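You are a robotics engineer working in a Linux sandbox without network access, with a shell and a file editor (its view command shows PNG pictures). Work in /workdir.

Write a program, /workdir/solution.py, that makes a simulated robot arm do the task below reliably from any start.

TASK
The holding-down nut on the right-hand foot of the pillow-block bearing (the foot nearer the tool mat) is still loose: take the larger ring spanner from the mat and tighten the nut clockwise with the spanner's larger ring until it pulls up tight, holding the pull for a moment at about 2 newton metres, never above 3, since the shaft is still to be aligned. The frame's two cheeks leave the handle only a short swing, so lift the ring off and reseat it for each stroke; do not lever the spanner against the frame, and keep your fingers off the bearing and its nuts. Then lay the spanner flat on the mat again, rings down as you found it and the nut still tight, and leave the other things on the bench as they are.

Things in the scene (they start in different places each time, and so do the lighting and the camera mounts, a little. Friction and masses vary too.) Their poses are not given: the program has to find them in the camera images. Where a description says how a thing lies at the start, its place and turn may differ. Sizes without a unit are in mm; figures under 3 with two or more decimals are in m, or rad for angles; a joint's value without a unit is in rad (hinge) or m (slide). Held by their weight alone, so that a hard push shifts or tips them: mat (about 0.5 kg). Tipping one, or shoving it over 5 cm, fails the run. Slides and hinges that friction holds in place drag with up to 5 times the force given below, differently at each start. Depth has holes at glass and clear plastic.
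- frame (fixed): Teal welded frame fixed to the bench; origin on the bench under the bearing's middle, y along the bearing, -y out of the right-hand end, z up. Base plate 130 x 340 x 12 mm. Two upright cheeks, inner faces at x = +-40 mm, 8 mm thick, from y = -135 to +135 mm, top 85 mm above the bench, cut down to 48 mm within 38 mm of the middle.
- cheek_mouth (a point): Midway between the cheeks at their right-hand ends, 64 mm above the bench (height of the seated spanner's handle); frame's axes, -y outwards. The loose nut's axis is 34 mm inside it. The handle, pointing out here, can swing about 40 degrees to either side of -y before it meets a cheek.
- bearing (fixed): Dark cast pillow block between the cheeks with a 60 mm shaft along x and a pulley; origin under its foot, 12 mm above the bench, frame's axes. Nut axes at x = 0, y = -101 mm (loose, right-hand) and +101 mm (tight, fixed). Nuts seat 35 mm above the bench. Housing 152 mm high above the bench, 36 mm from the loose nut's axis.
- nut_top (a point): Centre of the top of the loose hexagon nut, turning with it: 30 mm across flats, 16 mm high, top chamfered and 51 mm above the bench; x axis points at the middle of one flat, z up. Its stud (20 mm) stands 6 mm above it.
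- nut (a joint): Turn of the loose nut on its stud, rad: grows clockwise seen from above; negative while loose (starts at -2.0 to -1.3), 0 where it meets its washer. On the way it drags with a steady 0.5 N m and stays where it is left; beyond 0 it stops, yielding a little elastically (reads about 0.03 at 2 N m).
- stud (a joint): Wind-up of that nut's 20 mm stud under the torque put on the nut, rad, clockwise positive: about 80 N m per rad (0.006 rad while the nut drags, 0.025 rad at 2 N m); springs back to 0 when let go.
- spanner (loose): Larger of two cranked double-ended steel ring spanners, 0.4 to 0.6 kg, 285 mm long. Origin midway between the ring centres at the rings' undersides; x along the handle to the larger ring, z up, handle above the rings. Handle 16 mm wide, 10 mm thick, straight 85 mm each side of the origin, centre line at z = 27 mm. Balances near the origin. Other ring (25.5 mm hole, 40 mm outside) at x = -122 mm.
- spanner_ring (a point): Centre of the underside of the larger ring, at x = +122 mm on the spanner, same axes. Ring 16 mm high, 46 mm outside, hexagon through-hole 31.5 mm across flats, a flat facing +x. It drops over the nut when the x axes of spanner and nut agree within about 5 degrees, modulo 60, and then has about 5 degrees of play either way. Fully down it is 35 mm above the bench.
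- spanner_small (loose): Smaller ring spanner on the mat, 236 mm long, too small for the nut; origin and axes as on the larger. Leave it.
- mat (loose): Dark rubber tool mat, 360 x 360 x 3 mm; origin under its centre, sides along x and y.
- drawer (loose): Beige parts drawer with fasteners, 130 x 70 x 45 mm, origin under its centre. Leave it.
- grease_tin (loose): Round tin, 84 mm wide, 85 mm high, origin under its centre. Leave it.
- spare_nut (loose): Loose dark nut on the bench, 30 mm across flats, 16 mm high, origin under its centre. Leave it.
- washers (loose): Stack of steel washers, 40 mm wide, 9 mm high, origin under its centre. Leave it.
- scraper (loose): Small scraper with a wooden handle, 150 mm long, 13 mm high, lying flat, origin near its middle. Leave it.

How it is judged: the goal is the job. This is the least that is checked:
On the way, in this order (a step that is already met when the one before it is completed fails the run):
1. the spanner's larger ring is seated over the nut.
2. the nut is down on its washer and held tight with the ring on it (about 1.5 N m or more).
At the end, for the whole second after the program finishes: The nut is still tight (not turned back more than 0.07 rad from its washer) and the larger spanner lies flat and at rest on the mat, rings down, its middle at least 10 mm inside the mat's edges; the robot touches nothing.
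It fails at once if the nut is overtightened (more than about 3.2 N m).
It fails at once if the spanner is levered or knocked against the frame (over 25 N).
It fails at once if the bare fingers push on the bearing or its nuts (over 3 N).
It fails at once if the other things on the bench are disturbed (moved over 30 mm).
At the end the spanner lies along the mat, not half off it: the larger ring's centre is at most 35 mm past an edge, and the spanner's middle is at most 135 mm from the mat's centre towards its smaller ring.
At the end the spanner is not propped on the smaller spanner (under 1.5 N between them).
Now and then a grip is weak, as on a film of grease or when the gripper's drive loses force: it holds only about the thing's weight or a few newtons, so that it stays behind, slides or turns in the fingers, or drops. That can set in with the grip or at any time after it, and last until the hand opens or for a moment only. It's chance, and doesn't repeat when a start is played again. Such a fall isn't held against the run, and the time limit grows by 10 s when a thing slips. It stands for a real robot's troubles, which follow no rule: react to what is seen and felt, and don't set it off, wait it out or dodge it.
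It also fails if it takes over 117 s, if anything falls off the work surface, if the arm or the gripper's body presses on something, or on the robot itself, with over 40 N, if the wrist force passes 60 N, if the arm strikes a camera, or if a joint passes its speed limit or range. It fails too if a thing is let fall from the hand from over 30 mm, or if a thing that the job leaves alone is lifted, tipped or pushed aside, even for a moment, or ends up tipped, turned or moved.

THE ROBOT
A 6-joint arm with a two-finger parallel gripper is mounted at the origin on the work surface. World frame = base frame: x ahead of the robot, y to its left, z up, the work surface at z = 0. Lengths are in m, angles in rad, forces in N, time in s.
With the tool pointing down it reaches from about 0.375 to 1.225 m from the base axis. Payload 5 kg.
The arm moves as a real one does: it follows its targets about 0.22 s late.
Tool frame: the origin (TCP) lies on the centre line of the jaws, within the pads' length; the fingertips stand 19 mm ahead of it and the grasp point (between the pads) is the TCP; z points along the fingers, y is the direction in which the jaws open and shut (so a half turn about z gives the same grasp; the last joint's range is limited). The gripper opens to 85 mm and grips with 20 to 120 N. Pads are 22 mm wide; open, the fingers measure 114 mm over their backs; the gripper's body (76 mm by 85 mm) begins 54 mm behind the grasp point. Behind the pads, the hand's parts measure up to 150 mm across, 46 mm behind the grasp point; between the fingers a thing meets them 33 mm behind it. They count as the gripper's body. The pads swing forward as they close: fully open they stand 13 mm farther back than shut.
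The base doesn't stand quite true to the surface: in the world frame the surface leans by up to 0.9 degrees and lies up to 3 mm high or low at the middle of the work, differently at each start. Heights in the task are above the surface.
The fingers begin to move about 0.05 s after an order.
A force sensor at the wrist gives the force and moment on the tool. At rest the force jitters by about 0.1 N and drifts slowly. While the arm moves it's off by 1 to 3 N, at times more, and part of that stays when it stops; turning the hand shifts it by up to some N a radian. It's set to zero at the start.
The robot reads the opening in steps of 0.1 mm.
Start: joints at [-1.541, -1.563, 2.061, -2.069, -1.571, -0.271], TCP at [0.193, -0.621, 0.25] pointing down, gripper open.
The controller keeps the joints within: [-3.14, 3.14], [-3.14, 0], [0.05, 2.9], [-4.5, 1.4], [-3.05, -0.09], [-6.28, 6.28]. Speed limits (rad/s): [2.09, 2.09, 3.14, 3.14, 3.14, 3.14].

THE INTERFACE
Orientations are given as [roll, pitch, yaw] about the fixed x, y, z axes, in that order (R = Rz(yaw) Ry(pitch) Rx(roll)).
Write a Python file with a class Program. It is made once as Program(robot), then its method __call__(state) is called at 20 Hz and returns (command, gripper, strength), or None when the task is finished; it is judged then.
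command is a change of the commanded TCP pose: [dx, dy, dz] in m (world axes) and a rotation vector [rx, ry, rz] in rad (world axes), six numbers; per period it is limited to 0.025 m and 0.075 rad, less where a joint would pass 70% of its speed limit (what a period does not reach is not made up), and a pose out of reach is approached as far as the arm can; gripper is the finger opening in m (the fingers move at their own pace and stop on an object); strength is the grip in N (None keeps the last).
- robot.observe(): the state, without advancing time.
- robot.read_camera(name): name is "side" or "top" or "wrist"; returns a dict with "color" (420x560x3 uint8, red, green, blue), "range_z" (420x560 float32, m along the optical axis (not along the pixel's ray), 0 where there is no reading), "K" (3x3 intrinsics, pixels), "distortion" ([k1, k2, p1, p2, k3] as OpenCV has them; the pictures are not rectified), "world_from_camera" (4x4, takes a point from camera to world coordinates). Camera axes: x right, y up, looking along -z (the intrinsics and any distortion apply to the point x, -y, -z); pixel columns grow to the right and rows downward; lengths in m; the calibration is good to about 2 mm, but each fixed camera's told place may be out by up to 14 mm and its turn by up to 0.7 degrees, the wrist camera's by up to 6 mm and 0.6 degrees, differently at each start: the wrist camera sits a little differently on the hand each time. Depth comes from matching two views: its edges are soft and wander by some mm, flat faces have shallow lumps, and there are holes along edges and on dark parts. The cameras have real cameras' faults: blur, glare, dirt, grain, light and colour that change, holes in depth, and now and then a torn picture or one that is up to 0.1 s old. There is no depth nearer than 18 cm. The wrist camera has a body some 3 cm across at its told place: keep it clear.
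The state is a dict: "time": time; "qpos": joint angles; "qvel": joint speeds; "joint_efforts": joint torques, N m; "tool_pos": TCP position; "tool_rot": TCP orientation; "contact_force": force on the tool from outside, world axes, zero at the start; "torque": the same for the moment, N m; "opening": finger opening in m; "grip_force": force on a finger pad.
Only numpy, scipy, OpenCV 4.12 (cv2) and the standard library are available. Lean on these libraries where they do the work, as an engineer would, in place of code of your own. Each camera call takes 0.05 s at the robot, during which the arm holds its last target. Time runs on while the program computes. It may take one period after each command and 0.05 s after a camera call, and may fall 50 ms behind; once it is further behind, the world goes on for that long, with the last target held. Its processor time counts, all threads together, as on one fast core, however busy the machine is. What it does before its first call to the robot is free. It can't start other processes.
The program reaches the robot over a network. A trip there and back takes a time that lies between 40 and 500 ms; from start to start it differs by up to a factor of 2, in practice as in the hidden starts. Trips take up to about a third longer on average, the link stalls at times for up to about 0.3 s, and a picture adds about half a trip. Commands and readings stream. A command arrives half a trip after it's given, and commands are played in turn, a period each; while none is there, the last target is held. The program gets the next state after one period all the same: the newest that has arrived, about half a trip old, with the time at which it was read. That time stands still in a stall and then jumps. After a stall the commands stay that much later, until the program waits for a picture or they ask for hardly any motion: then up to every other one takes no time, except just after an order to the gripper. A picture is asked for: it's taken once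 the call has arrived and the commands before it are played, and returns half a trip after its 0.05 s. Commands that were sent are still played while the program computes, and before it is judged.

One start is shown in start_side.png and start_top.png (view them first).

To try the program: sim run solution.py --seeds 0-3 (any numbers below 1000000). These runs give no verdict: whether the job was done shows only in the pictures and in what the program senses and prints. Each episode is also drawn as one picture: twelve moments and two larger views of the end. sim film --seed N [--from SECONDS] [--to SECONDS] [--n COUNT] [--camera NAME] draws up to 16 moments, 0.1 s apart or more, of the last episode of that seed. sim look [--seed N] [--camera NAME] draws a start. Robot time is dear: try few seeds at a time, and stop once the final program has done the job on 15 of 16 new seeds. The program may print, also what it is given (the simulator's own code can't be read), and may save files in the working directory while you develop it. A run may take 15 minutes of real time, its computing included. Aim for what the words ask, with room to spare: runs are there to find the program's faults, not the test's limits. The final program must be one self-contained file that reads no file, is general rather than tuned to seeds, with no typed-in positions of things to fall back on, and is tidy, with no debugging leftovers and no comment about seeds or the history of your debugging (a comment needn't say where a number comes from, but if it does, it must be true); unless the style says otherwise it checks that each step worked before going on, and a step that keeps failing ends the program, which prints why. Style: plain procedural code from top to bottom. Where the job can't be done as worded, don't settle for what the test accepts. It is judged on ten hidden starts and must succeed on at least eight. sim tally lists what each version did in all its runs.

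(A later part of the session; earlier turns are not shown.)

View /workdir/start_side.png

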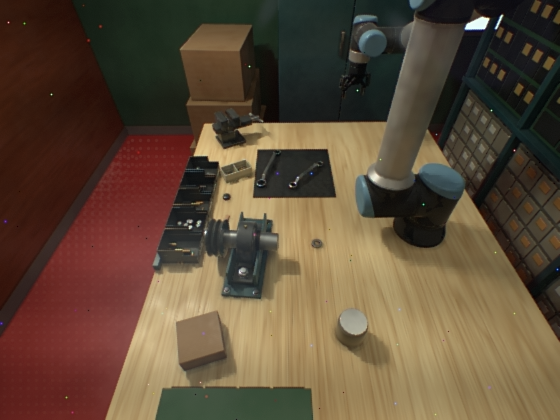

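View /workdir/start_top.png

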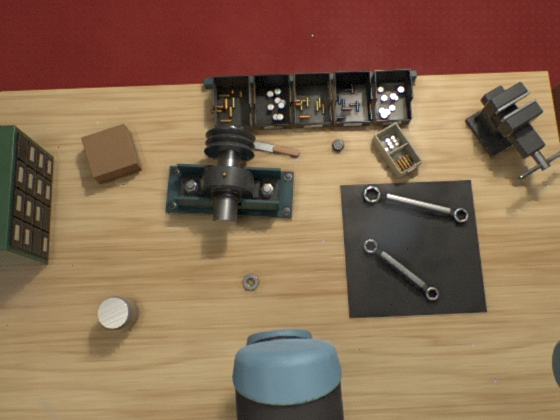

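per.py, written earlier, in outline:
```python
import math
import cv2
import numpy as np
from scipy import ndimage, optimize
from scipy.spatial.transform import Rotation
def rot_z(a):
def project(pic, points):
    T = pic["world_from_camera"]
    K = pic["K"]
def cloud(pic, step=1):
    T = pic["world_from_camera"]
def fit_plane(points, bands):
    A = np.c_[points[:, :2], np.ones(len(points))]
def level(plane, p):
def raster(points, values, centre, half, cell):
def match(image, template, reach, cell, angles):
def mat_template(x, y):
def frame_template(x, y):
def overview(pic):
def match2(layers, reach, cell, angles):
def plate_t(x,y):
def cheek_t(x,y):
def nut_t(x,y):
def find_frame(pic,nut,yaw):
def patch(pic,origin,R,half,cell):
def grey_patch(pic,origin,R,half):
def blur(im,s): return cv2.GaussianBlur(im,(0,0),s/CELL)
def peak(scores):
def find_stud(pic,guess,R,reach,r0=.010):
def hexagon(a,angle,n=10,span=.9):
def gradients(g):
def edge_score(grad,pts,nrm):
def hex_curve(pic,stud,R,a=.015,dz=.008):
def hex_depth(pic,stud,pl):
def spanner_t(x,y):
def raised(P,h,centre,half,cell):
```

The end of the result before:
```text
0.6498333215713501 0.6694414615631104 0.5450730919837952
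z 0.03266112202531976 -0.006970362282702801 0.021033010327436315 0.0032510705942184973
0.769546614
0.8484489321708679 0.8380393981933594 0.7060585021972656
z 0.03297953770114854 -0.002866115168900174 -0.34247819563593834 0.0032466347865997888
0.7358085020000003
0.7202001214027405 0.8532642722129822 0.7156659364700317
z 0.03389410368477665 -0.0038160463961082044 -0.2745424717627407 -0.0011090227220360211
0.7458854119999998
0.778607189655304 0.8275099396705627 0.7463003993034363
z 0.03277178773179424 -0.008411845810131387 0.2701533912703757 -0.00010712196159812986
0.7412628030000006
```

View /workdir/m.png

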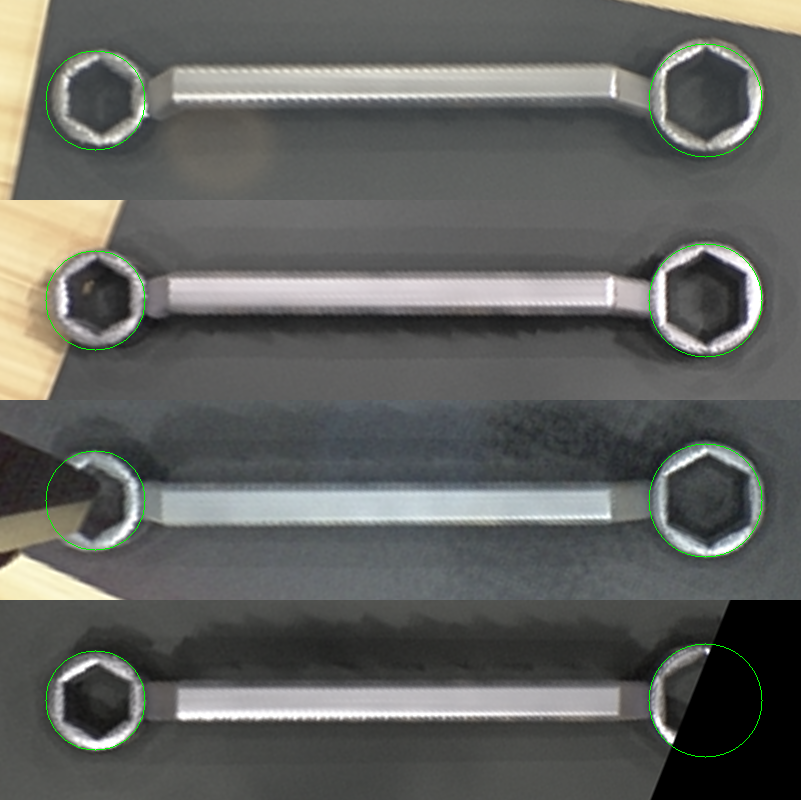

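```bash
cd /workdir; cat >> per.py <<'E'

def find_ring(pic,guess,R,reach):
    grad=gradients(grey_patch(pic,guess,R,.025+reach))
    hp,hn=hexagon(.01575,0,12)
    an=np.radians(np.arange(-150,151,5));cn=np.c_[np.cos(an),np.sin(an)]
    pts=np.vstack([hp,.023*cn]);nrm=np.vstack([hn,cn])
    g=np.arange(-int(reach/.0004),int(reach/.0004)+1)*.0004
    off=np.stack(np.meshgrid(g,g),-1)[:,:,None]
    n,t=edge_score(grad,pts+off,nrm)
    s,o=peak((abs(n)-abs(t)).mean(-1).astype(np.float32))
    return s,guess+R[:,:2]@o*.0004
E
cat > ex2_tail.py <<'E'
import pickle
from types import SimpleNamespace
DT=0.05
FLIP=np.diag([1.,-1,-1])
def axes(a,yaw=None): return a.lean@rot_z(a.yaw if yaw is None else yaw)
def step(a,p=None):
    p=a.p if p is None else p; R=axes(a)@FLIP
    cmd=np.r_[p-a.p,Rotation.from_matrix(R@a.R.T).as_rotvec()]
    a.p,a.R=p,R
    a.s=yield cmd,a.open,a.grip
    a.log.append((a.s,a.p,a.yaw,a.tag))
def move(a,p,yaw,v=.35,w=1.2,pivot=np.zeros(3),lin=False):
    p=np.array(p);p0,y0=a.p+axes(a)@pivot,a.yaw
    T=max(np.linalg.norm(p-p0)/v*1.5,abs(yaw-y0)/w*1.5,.3);n=int(T/DT)+1
    for i in range(1,n+1):
        u=i/n;u=u if lin else u*u*(3-2*u);a.yaw=y0+(yaw-y0)*u
        yield from step(a,p0+(p-p0)*u-axes(a)@pivot)
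def wait(a,t):
    for i in range(int(t/DT)): yield from step(a)
def snap(a,name):
    yield from wait(a,.5)
    c=a.r.read_camera('wrist');c['st']=a.r.observe();c['world_from_camera'][:3,3]+=axes(a)@a.fix;c['axes']=axes(a);c['p']=a.p;a.pics.append((name,c));return c
def job(a):
    top=a.r.read_camera('top');a.pics.append(('top',top))
    try: yield from body(a,top)
    finally: pickle.dump(dict(pics=a.pics,log=a.log,info=a.info),open('data/f%d.pkl'%int(abs(top['world_from_camera'][0,3]*1e6)),'wb'))
def body(a,top):
    np.set_printoptions(precision=4,suppress=True)
    (s1,mat,my),(s2,fr,fy)=overview(top)
    nut=fr+rot_z(fy)[:2,1]*-.101
    yaw=fy+math.pi/2
    yield from move(a,[*(nut-.06*rot_z(yaw)[:2,0]),.18],yaw)
    c=yield from snap(a,'frame')
    s,nut,yaw,pl=find_frame(c,nut,yaw)
    a.lean=Rotation.from_rotvec([pl[1],-pl[0],0]).as_matrix();up=a.lean[:,2]
    stud=np.r_[nut,level(pl,nut)+.057];A=[];B=[];cv=0;hd=[hex_depth(c,stud,pl)]
    a.open=.04
    for d in (.55,0,-.55):
        yield from move(a,stud,yaw+d,pivot=np.array([.082,0,-.028]))
        c=yield from snap(a,'nut')
        s,p=find_stud(c,stud,a.lean,.007);cv=cv+hex_curve(c,p,a.lean)
        A.append(np.c_[np.eye(2),-axes(a)[:2,:2]]);B.append(p[:2])
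    x=np.linalg.lstsq(np.vstack(A),np.hstack(B),rcond=None)[0];print(x,(np.vstack(A)@x-np.hstack(B))*1e3,cv.argmax(),hd)
    stud[:2]=x[:2];a.fix=np.r_[x[2:],0];hexa=math.radians(cv.argmax())
    yield from move(a,a.p+[0,-.03,.06],a.yaw)
    yield from move(a,[*mat,.33],math.pi/2)
    c=yield from snap(a,'mat')
    s,p,sy,pit,pl2=find_spanner(c,mat)
    if sy>4: sy-=2*math.pi
    g=p+axes(a,sy)@[.04,0,-.003]
    yield from move(a,g+[0,0,.05],sy)
    yield from move(a,g,sy,v=.1)
    ring=np.array([.082,0,-.029])
    def see(c):
        s,q=find_ring(c,a.p+axes(a)@(ring+[0,0,.016]),axes(a),.005);r=axes(a).T@(q-a.p)-[0,0,.016];print('ring',s,r*1e3,a.s['opening'],a.s['grip_force']);return r
    c=yield from snap(a,'open');see(c)
    a.open=0;a.grip=120;a.tag='close'
    yield from wait(a,.5)
    c=yield from snap(a,'shut');see(c);a.tag='lift'
    yield from move(a,g+[0,0,.06],sy,v=.12)
    c=yield from snap(a,'lift');ring=see(c);a.tag='carry'
    d=(hexa-yaw+math.radians(25))%(math.pi/3)-math.radians(25);print('d',math.degrees(d))
    yield from move(a,stud+.004*up-.085*axes(a,yaw)[:,0],yaw+d,v=.25,pivot=ring)
    c=yield from snap(a,'stage');see(c)
    yield from move(a,stud+.004*up,yaw+d,v=.12,pivot=ring)
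    a.info=dict(stud=stud,ring=ring,yaw=yaw,hexa=hexa)
    for k in range(3):
        a.tag='hover'
        c=yield from snap(a,'hover');ring=see(c);s,p=find_stud(c,stud,a.lean,.004);print('stud',s,(p-stud)*1e3)
        yield from move(a,stud-.002*up,a.yaw,pivot=ring)
        yield from wait(a,.5)
        def wrench():
            F=a.s['contact_force'];M=a.s['torque'];H=axes(a)
            return np.r_[H.T@F,H.T@M]
        w0=wrench();a.tag='down';z=-.002
        while z>-.028:
            z-=.0003
            yield from step(a,stud+z*up-axes(a)@ring)
            if abs(wrench()[4]-w0[4])>.4:break
        print('z',z,wrench()-w0)
        if z>-.015:
            c=yield from snap(a,'stuck');return
        z+=.004
        yield from move(a,stud+z*up,a.yaw,pivot=ring)
        c=yield from snap(a,'seated');see(c);a.tag='stroke';tight=False
        while a.yaw>yaw-math.radians(33):
            a.yaw-=.005
            yield from step(a,stud+z*up-axes(a)@ring)
            w=wrench()-w0;tau=-(w[5]-ring[0]*w[1])
            if tau>1.8:tight=True;break
        a.tag='hold'
        c=yield from snap(a,'end');see(c);print('tau',tau,math.degrees(a.yaw-yaw))
        a.tag='back'
        yield from move(a,stud+z*up,a.yaw+(.17 if tight else .1),w=.2,pivot=ring)
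        yield from wait(a,.5);a.tag='up'
        yield from move(a,stud+.002*up,a.yaw,v=.03,pivot=ring)
        c=yield from snap(a,'off');see(c)
        if tight:return
        a.tag='swing'
        yield from move(a,stud+.002*up,a.yaw+math.pi/3,pivot=ring)
class Program:
    def __init__(s,r): s.r=r;s.g=None
    def __call__(s,st):
        try:
            if s.g is None:
                s.g=job(SimpleNamespace(r=s.r,s=st,p=st['tool_pos'].copy(),R=Rotation.from_euler('xyz',st['tool_rot']).as_matrix(),yaw=st['tool_rot'][2],lean=np.eye(3),fix=np.zeros(3),tag='',info=None,open=.085,grip=100,log=[],pics=[]))
                return next(s.g)
            return s.g.send(st)
        except StopIteration: return None
E
cat per.py ex2_tail.py > ex2.py; sim run ex2.py --seeds 1-2
```

```text
seed 1: ran (93.37 s, 0.62 s of it while the program computed)
  peaks (forces smoothed over 0.04 s; joint_speed as a share of its limit): {'wrist_N': 22.48, 'joint_speed': 0.34}
  printed:
    [ 0.6078  0.1467  0.0023 -0.0042] [ 0.0046 -0.001  -0.0079  0.0042  0.0034 -0.0032] 1 [(np.float64(58.26374343466055), np.float64(0.10981439136387848))]
    0.7024067640304565 0.8030679821968079 0.6652109026908875
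    z 0.034517726348795776 -0.0016604199545102744 0.29820811828187577 -0.0012606890472408874
    ring 0.731499969959259 [ 83.5799   0.8506 -29.    ] 0.04004 0.0
    ring 0.7428929209709167 [ 83.6263   0.1381 -29.    ] 0.013727999999999999 116.97731852531433
    ring 0.5927478075027466 [ 84.0508   1.251  -29.    ] 0.013727999999999999 117.0353651046753
    d 21.499999999999982
    ring 0.6039981842041016 [ 83.8396   0.8006 -29.    ] 0.013727999999999999 117.03964233398438
    ring 0.6550573110580444 [ 84.1924   0.9478 -29.    ] 0.013727999999999999 117.04379439353943
    stud 0.8070878982543945 [ 0.0937 -0.0094 -0.0013]
    z -0.028100000000000066 [-2.3085  1.5469  7.4682  0.411  -0.0332  0.1112]
    ring 0.6454076170921326 [ 84.3165   0.5299 -29.    ] 0.013727999999999999 117.43685603141785
    ring 0.6192116737365723 [ 84.6562   0.8321 -29.    ] 0.013727999999999999 117.28447794914246
    tau -0.6855472618230843 -33.21746943499248
    ring 0.6519147753715515 [ 83.8675   0.9005 -29.    ] 0.013727999999999999 117.40818500518799
    ring 0.6366188526153564 [ 84.2461   1.0632 -29.    ] 0.013727999999999999 117.4233090877533
    stud 0.7396174669265747 [-0.1492  0.0328  0.002 ]
    z -0.02510000000000005 [ 1.0067  0.5158  0.2181  0.2045 -0.4117  0.0973]
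    ring 0.6321223974227905 [ 84.2475   1.2324 -29.    ] 0.013727999999999999 117.39536762237549
    ring 0.5309239625930786 [ 83.3208   1.52   -29.    ] 0.013727999999999999 120.49989938735962
    tau -0.36200988457185385 -33.09155902616212
    ring 0.6386559009552002 [ 83.8803   0.8094 -29.    ] 0.013727999999999999 118.31049799919128
    ring 0.6236215233802795 [ 84.1495   1.2933 -29.    ] 0.013727999999999999 118.31382751464844
    stud 0.8042410612106323 [-0.086   0.083   0.0009]
    z -0.02540000000000005 [-7.4085 -0.0739 16.8107  0.2341  0.8302  0.1351]
    ring 0.4835937023162842 [ 85.6168   0.577  -29.    ] 0.013727999999999999 121.30613565444946
    ring 0.49590325355529785 [ 86.2481   0.4004 -29.    ] 0.013727999999999999 121.81428909301758
    tau 0.08467477055034864 -33.25212751489714
    ring 0.5678849816322327 [ 84.4708   1.6011 -29.    ] 0.013727999999999999 118.8713264465332
seed 2: ran (88.51 s, 0.62 s of it while the program computed)
  peaks (forces smoothed over 0.04 s; joint_speed as a share of its limit): {'wrist_N': 31.57, 'joint_speed': 0.37}
  printed:
    [0.6436 0.0172 0.0046 0.0013] [ 0.0181  0.0158 -0.0418 -0.0197  0.0237  0.004 ] 38 [(np.float64(40.38510514189154), np.float64(0.1949355327571967))]
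    0.638769268989563 0.652947723865509 0.5605748891830444
    z 0.03352452969698777 0.0026252670534764756 -0.35101213729114 0.00438333279912904
    ring 0.5637384057044983 [ 82.5683  -0.1634 -29.    ] 0.04004 0.0
    ring 0.5538997650146484 [ 82.3631  -0.2143 -29.    ] 0.013415999999999999 117.14671969413757
    ring 0.43766286969184875 [ 84.4489   0.7042 -29.    ] 0.013312 117.15581774711609
    d 17.49999999999999
    ring 0.4992530345916748 [ 82.5886   0.2422 -29.    ] 0.013312 117.15800642967224
    ring 0.5007026195526123 [ 82.7172   0.0083 -29.    ] 0.013312 117.16393232345581
    stud 0.8196448683738708 [0.0558 0.1984 0.0025]
    z -0.02690000000000006 [-3.737   0.8879 10.2829  0.2539  0.4135  0.0322]
    ring 0.5597537159919739 [ 82.7568  -0.7489 -29.    ] 0.013312 117.98646211624146
    ring 0.5175623297691345 [ 81.9386   0.0667 -29.    ] 0.013312 118.54786276817322
    tau -1.0332344926183938 -33.206764869077006
    ring 0.50062495470047 [ 82.3066   0.2741 -29.    ] 0.013312 117.49178767204285
    ring 0.47783178091049194 [ 82.4864   3.0376 -29.    ] 0.013312 117.48144507408142
    stud 0.8304305076599121 [0.0334 0.1493 0.0018]
    z -0.01970000000000002 [-7.012   1.9817 16.6184  0.6337  0.7615  0.2538]
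    ring 0.6128694415092468 [ 84.0179   0.6424 -29.    ] 0.013312 119.53940947540104
    ring 0.6285961270332336 [ 83.8068   1.1681 -29.    ] 0.013312 120.25471180560999
    tau -0.14761186261278447 -33.08085446024686
    ring 0.5507461428642273 [ 82.6653   0.3713 -29.    ] 0.013312 117.5396031107698
    ring 0.559983491897583 [ 83.1915   0.2029 -29.    ] 0.013312 117.54012823104858
    stud 0.7802576422691345 [0.0877 0.1145 0.0019]
    z -0.02180000000000003 [-0.0808 -0.4208 24.491   0.024  -0.8675  0.0979]
    ring 0.6073287725448608 [ 85.285    0.0695 -29.    ] 0.013312 119.64439572534104
    ring 0.628869354724884 [ 85.4096  -0.2209 -29.    ] 0.013312 120.10841131210327
    tau -0.10624976752504489 -33.241422948982134
    ring 0.6213324666023254 [ 84.7918   0.5317 -29.    ] 0.013312 117.80505180358887
seed 1 drawn, picture: /workdir/pics/film_36_1.png
seed 2 drawn, picture: /workdir/pics/film_36_2.png
2 run
```

```bash
cd /workdir; cat > plot.py <<'E'
import pickle,sys,cv2,numpy as np
from scipy.spatial.transform import Rotation
def plot(t,series,tags,W=1800,H=210):
    out=[]
    for name,ys in series:
        im=np.full((H,W,3),255,np.uint8);ys=np.atleast_2d(ys);lo,hi=ys.min(),ys.max()+1e-9
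        X=(t-t[0])/(t[-1]-t[0])*(W-60)+55;Y=lambda y:H-8-(y-lo)/(hi-lo)*(H-25)
        stp=10**np.floor(np.log10((hi-lo)/2.5));stp*=2 if (hi-lo)/stp>12 else 1
        for v in np.arange(np.ceil(lo/stp),hi/stp)*stp:
            cv2.line(im,(55,int(Y(v))),(W,int(Y(v))),(220,220,220));cv2.putText(im,'%.3g'%v,(0,int(Y(v))+4),0,.4,(0,0,0))
        for i in range(1,len(t)):
            if tags[i]!=tags[i-1]:
                cv2.line(im,(int(X[i]),0),(int(X[i]),H),(190,190,190))
                if not out: cv2.putText(im,'%s %.0f'%(tags[i],t[i]),(int(X[i]),25+12*(i%5)),0,.4,(0,0,0))
        for y,c in zip(ys,[(0,0,255),(0,150,0),(255,0,0),(0,0,0)]): cv2.polylines(im,[np.c_[X,Y(y)].astype(np.int32)],False,c)
        cv2.putText(im,name,(60,12),0,.5,(0,0,0));out.append(im)
    cv2.imwrite('m.png',np.vstack(out))
if __name__=='__main__':
    d=pickle.load(open(sys.argv[1],'rb'));t0,t1=map(float,sys.argv[2:4]);L=[l for l in d['log'] if t0<=l[0]['time']<=t1]
    S=[l[0] for l in L];t=np.array([s['time'] for s in S]);R=Rotation.from_euler('xyz',[s['tool_rot'] for s in S]).as_matrix()@np.diag([1,-1,-1])
    F=np.einsum('nji,nj->in',R,[s['contact_force'] for s in S]);M=np.einsum('nji,nj->in',R,[s['torque'] for s in S])
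    plot(t,[('F',F),('M',M),('tau',M[2]-.083*F[1]),('z',[[s['tool_pos'][2]*1e3 for s in S],[l[1][2]*1e3 for l in L]]),('yaw',np.degrees([[s['tool_rot'][2] for s in S],[l[2] for l in L]])),('open',[s['opening']*1e3 for s in S]),('grip',[s['grip_force'] for s in S])],[l[3] for l in L])
E
cat > v11.py <<'E'
from per import *
import pickle,glob
rows=[]
for f in sorted(glob.glob('data/f*.pkl')):
    d=pickle.load(open(f,'rb'))['pics'][6:]
    r=[]
    for n,c in d[:10]:
        x=cv2.resize(c['color'][0:170,200:370,::-1],None,fx=2,fy=2,interpolation=cv2.INTER_CUBIC);cv2.putText(x,n,(0,15),0,.6,(0,255,0));r.append(x)
    rows+=[np.hstack(r[:5]),np.hstack(r[5:])]
cv2.imwrite('m2.png',np.vstack(rows))
E
python3 v11.py; python3 plot.py data/f252898.pkl 22 95
```

View /workdir/m.png

View /workdir/m2.png

View /workdir/pics/film_36_1.png

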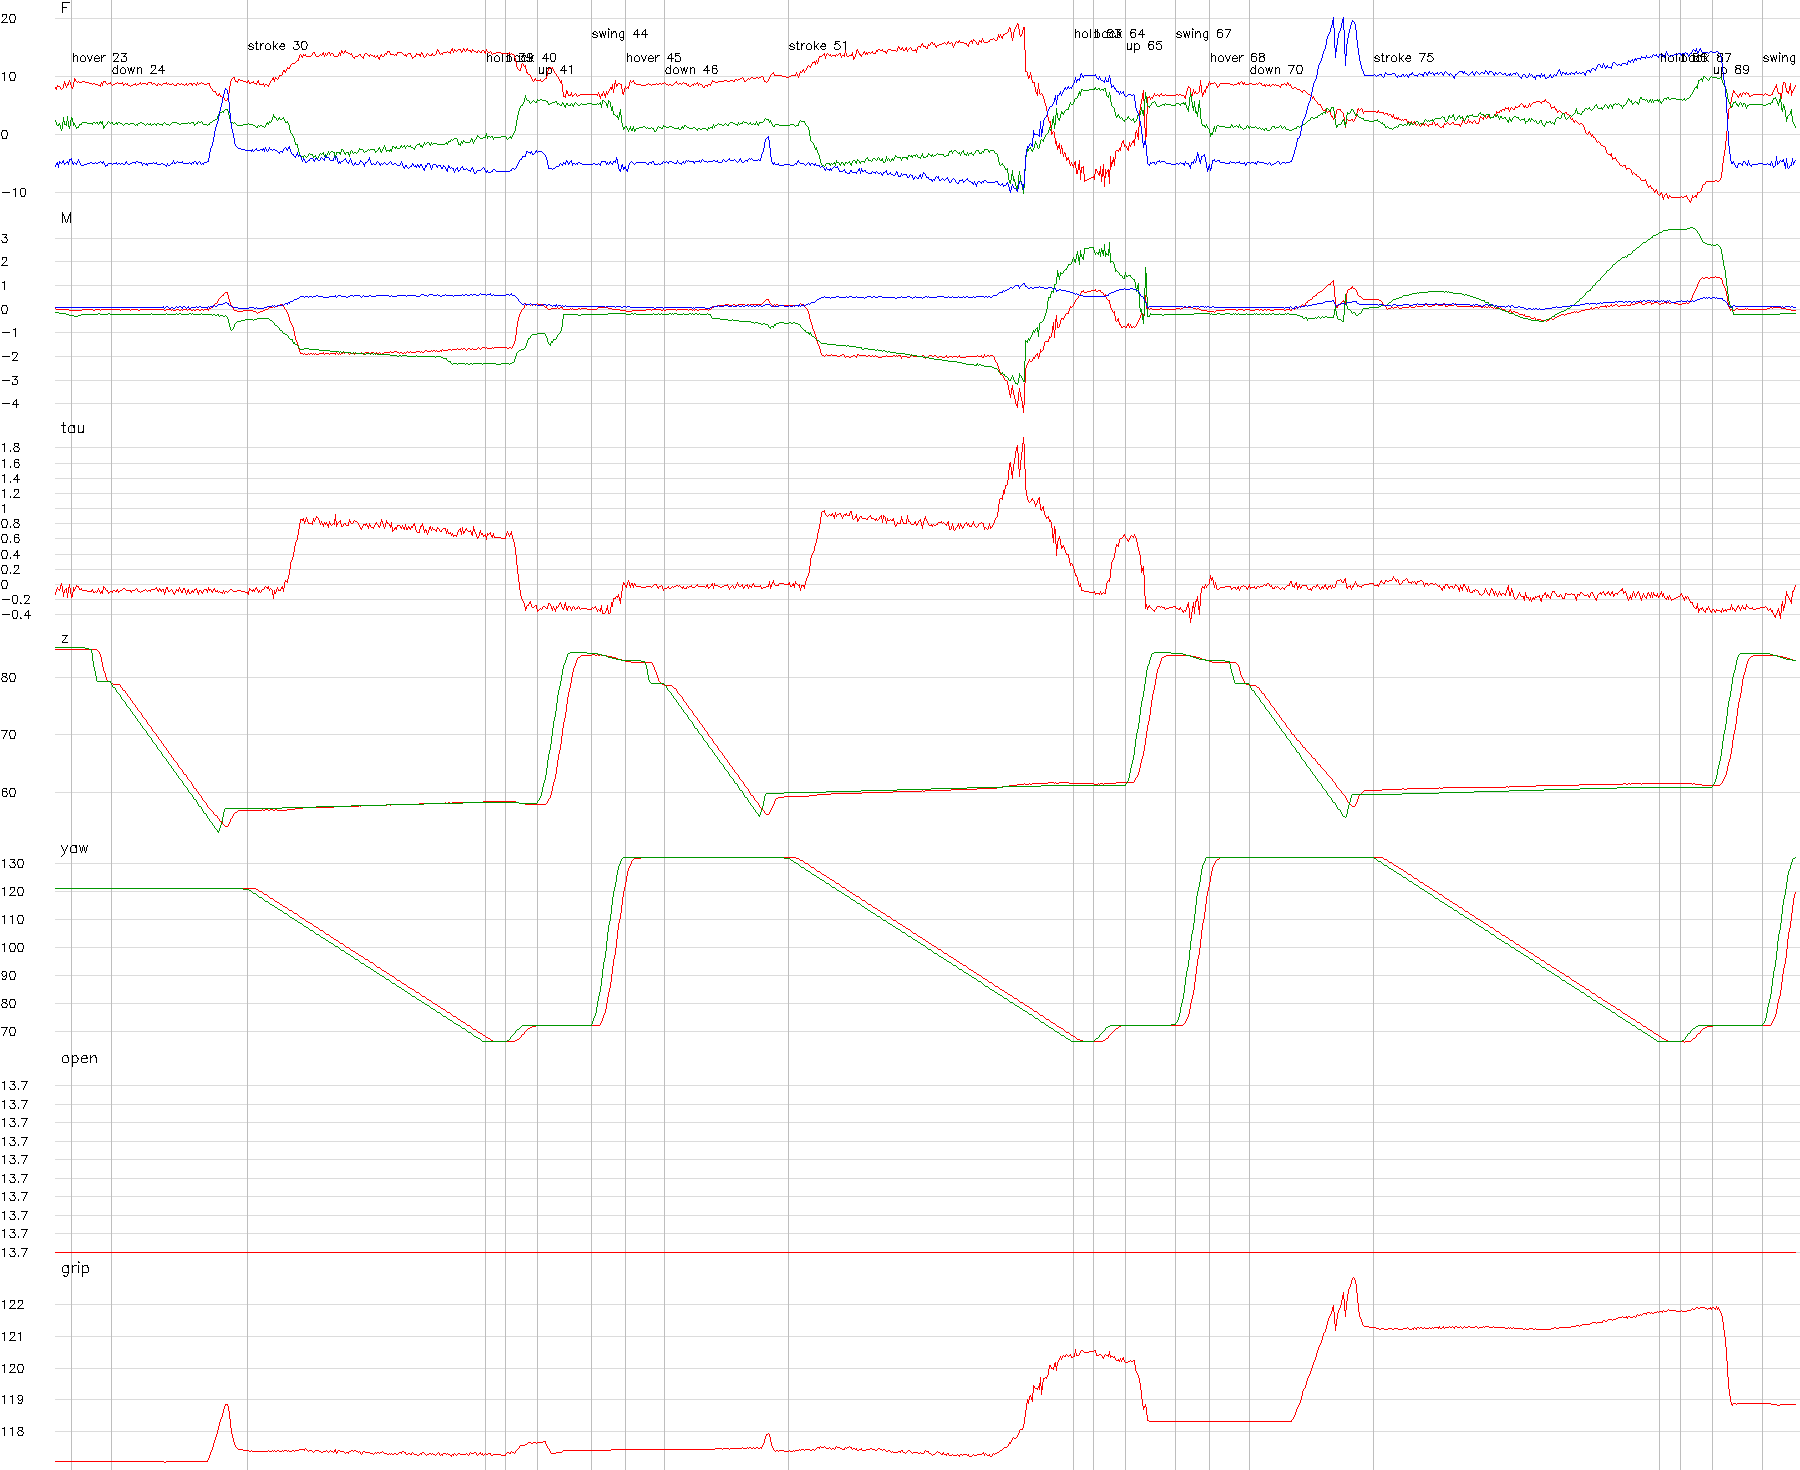

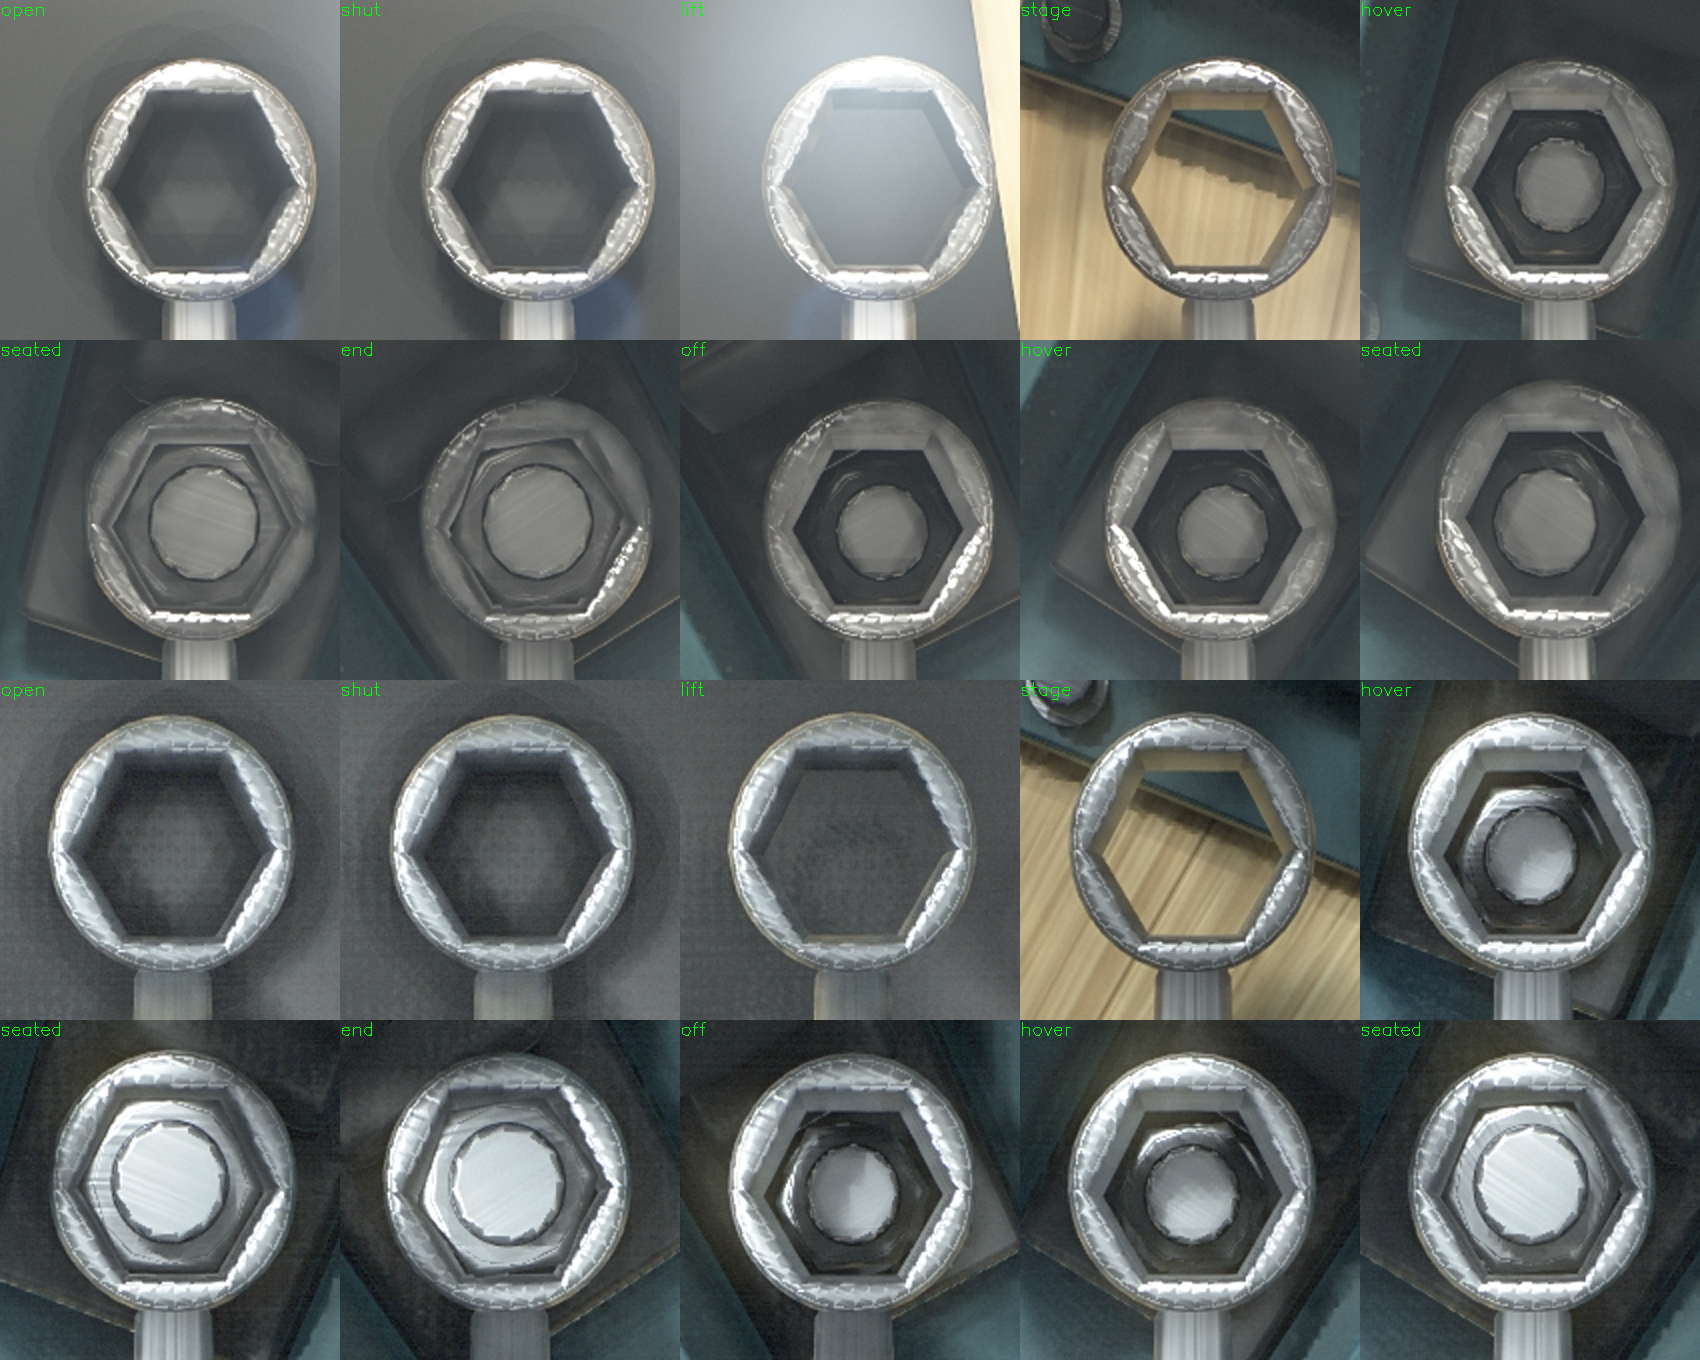

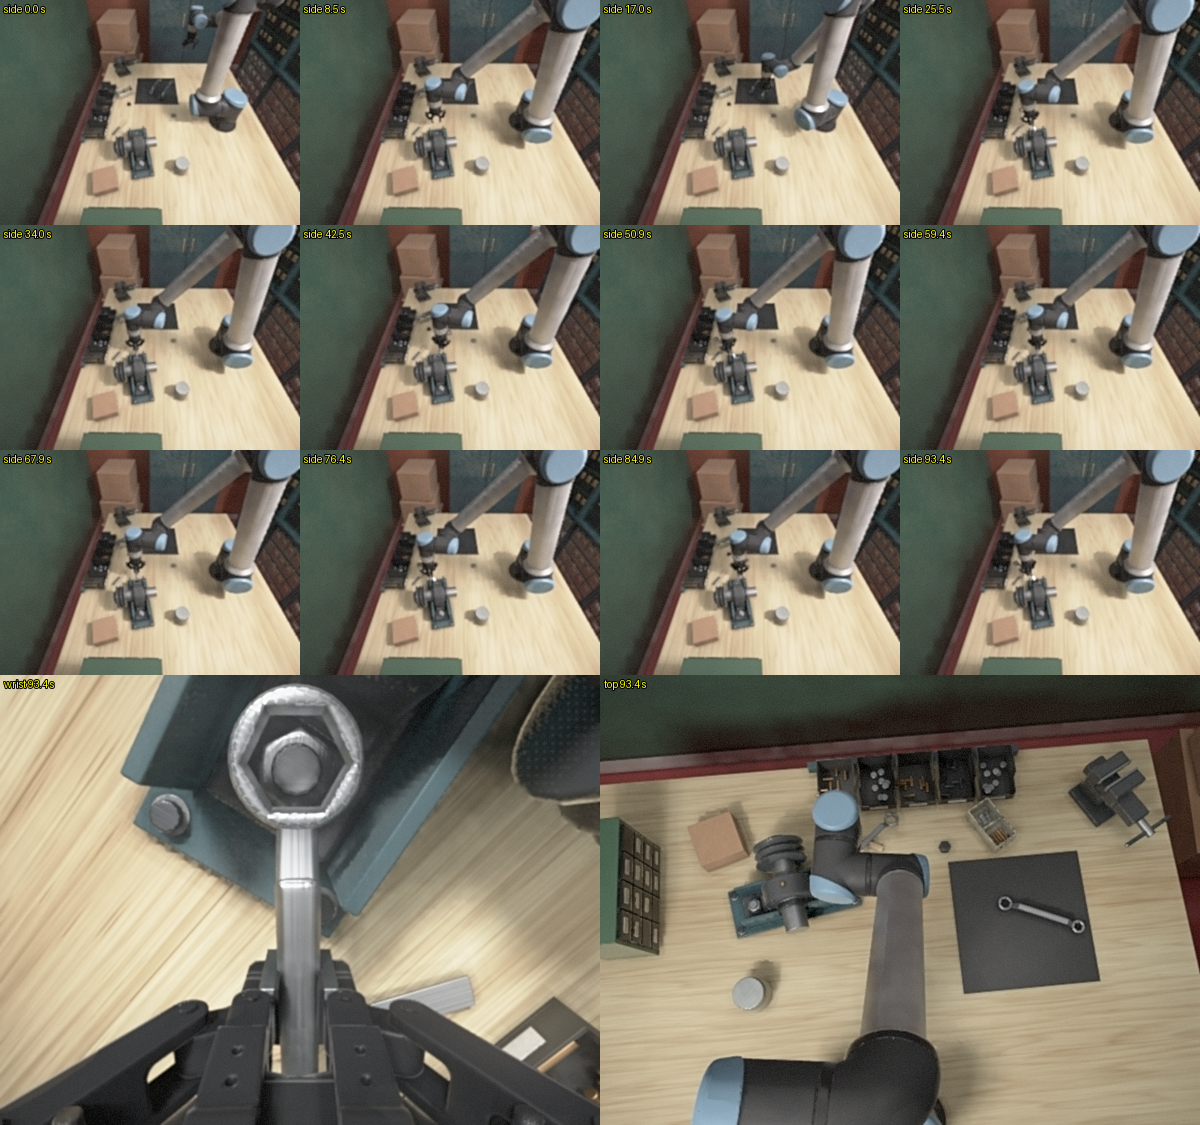

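```bash
cd /workdir; python3 plot.py data/f252898.pkl 57 64; cp m.png m3.png; python3 plot.py data/f237163.pkl 22 70; sim film --seed 1 --from 58.5 --to 62.5 --n 16 --camera wrist
```

View /workdir/m3.png

View /workdir/m.png

```text
picture: /workdir/pics/part_0_1.png
```

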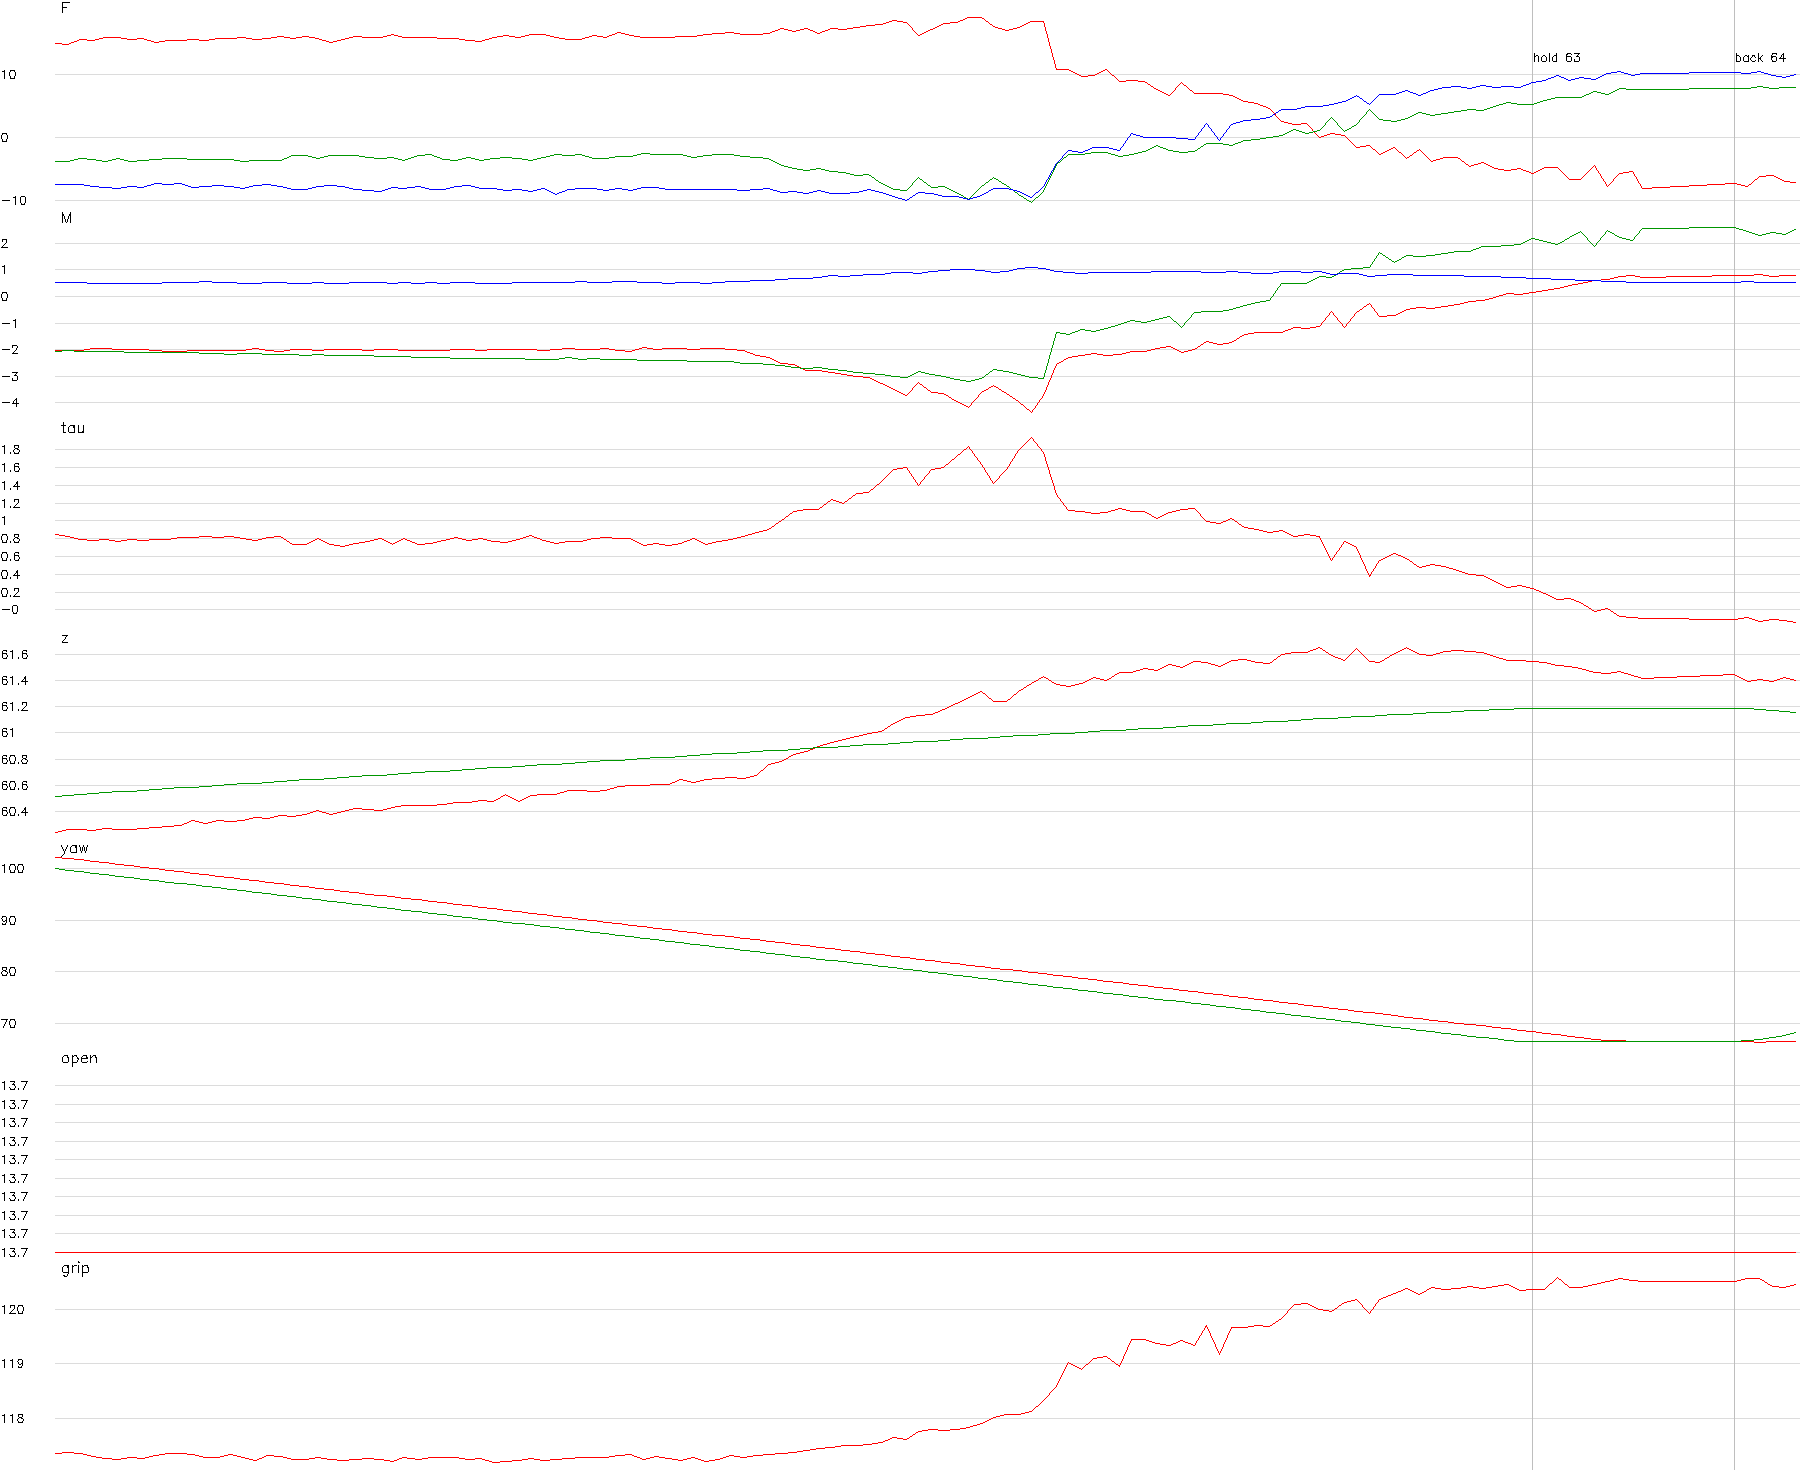

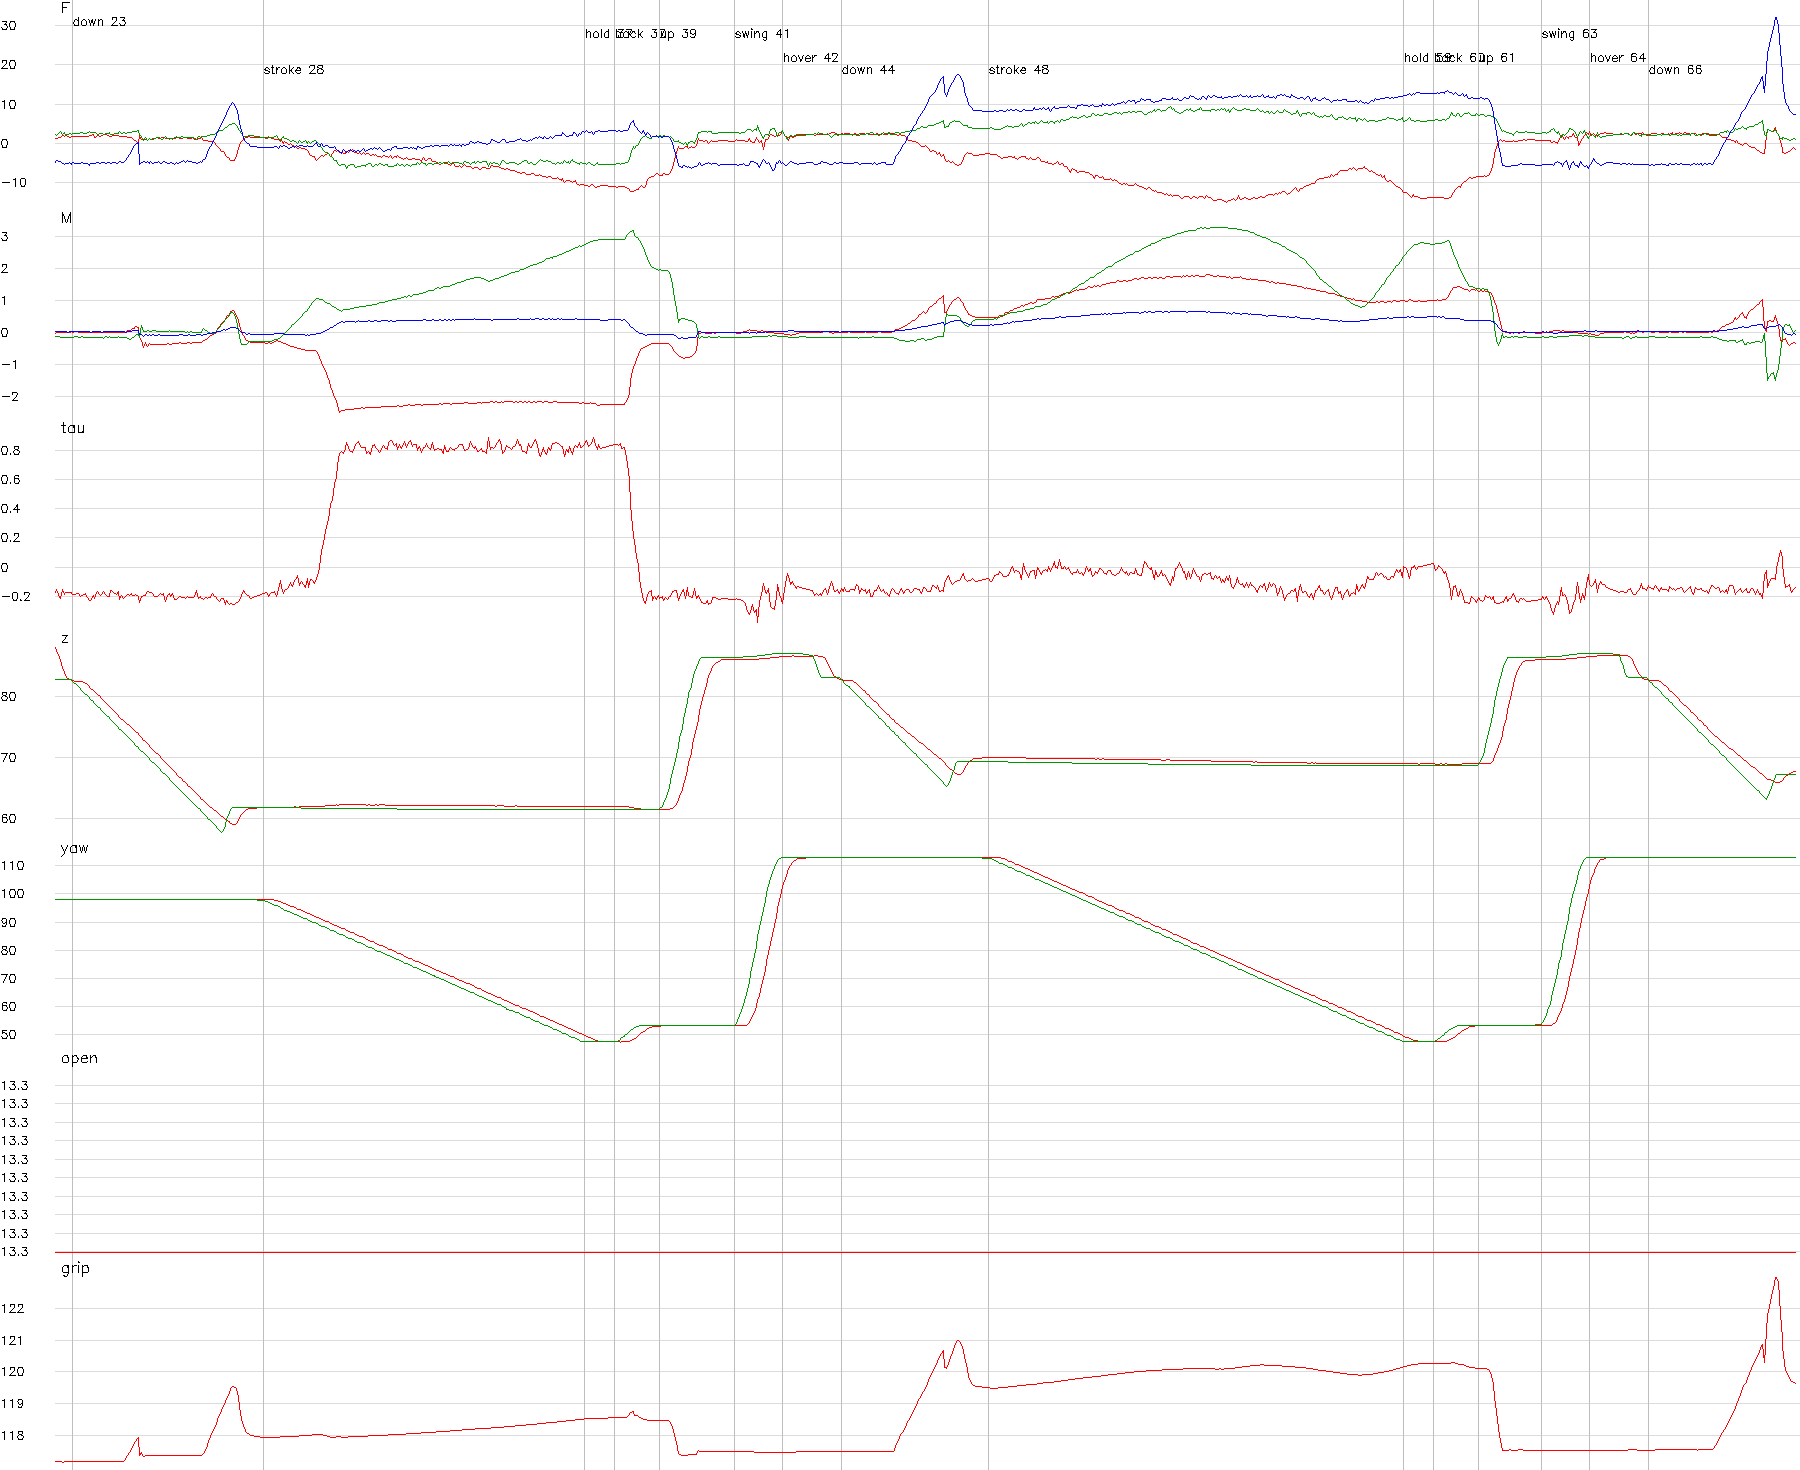

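View /workdir/pics/part_0_1.png

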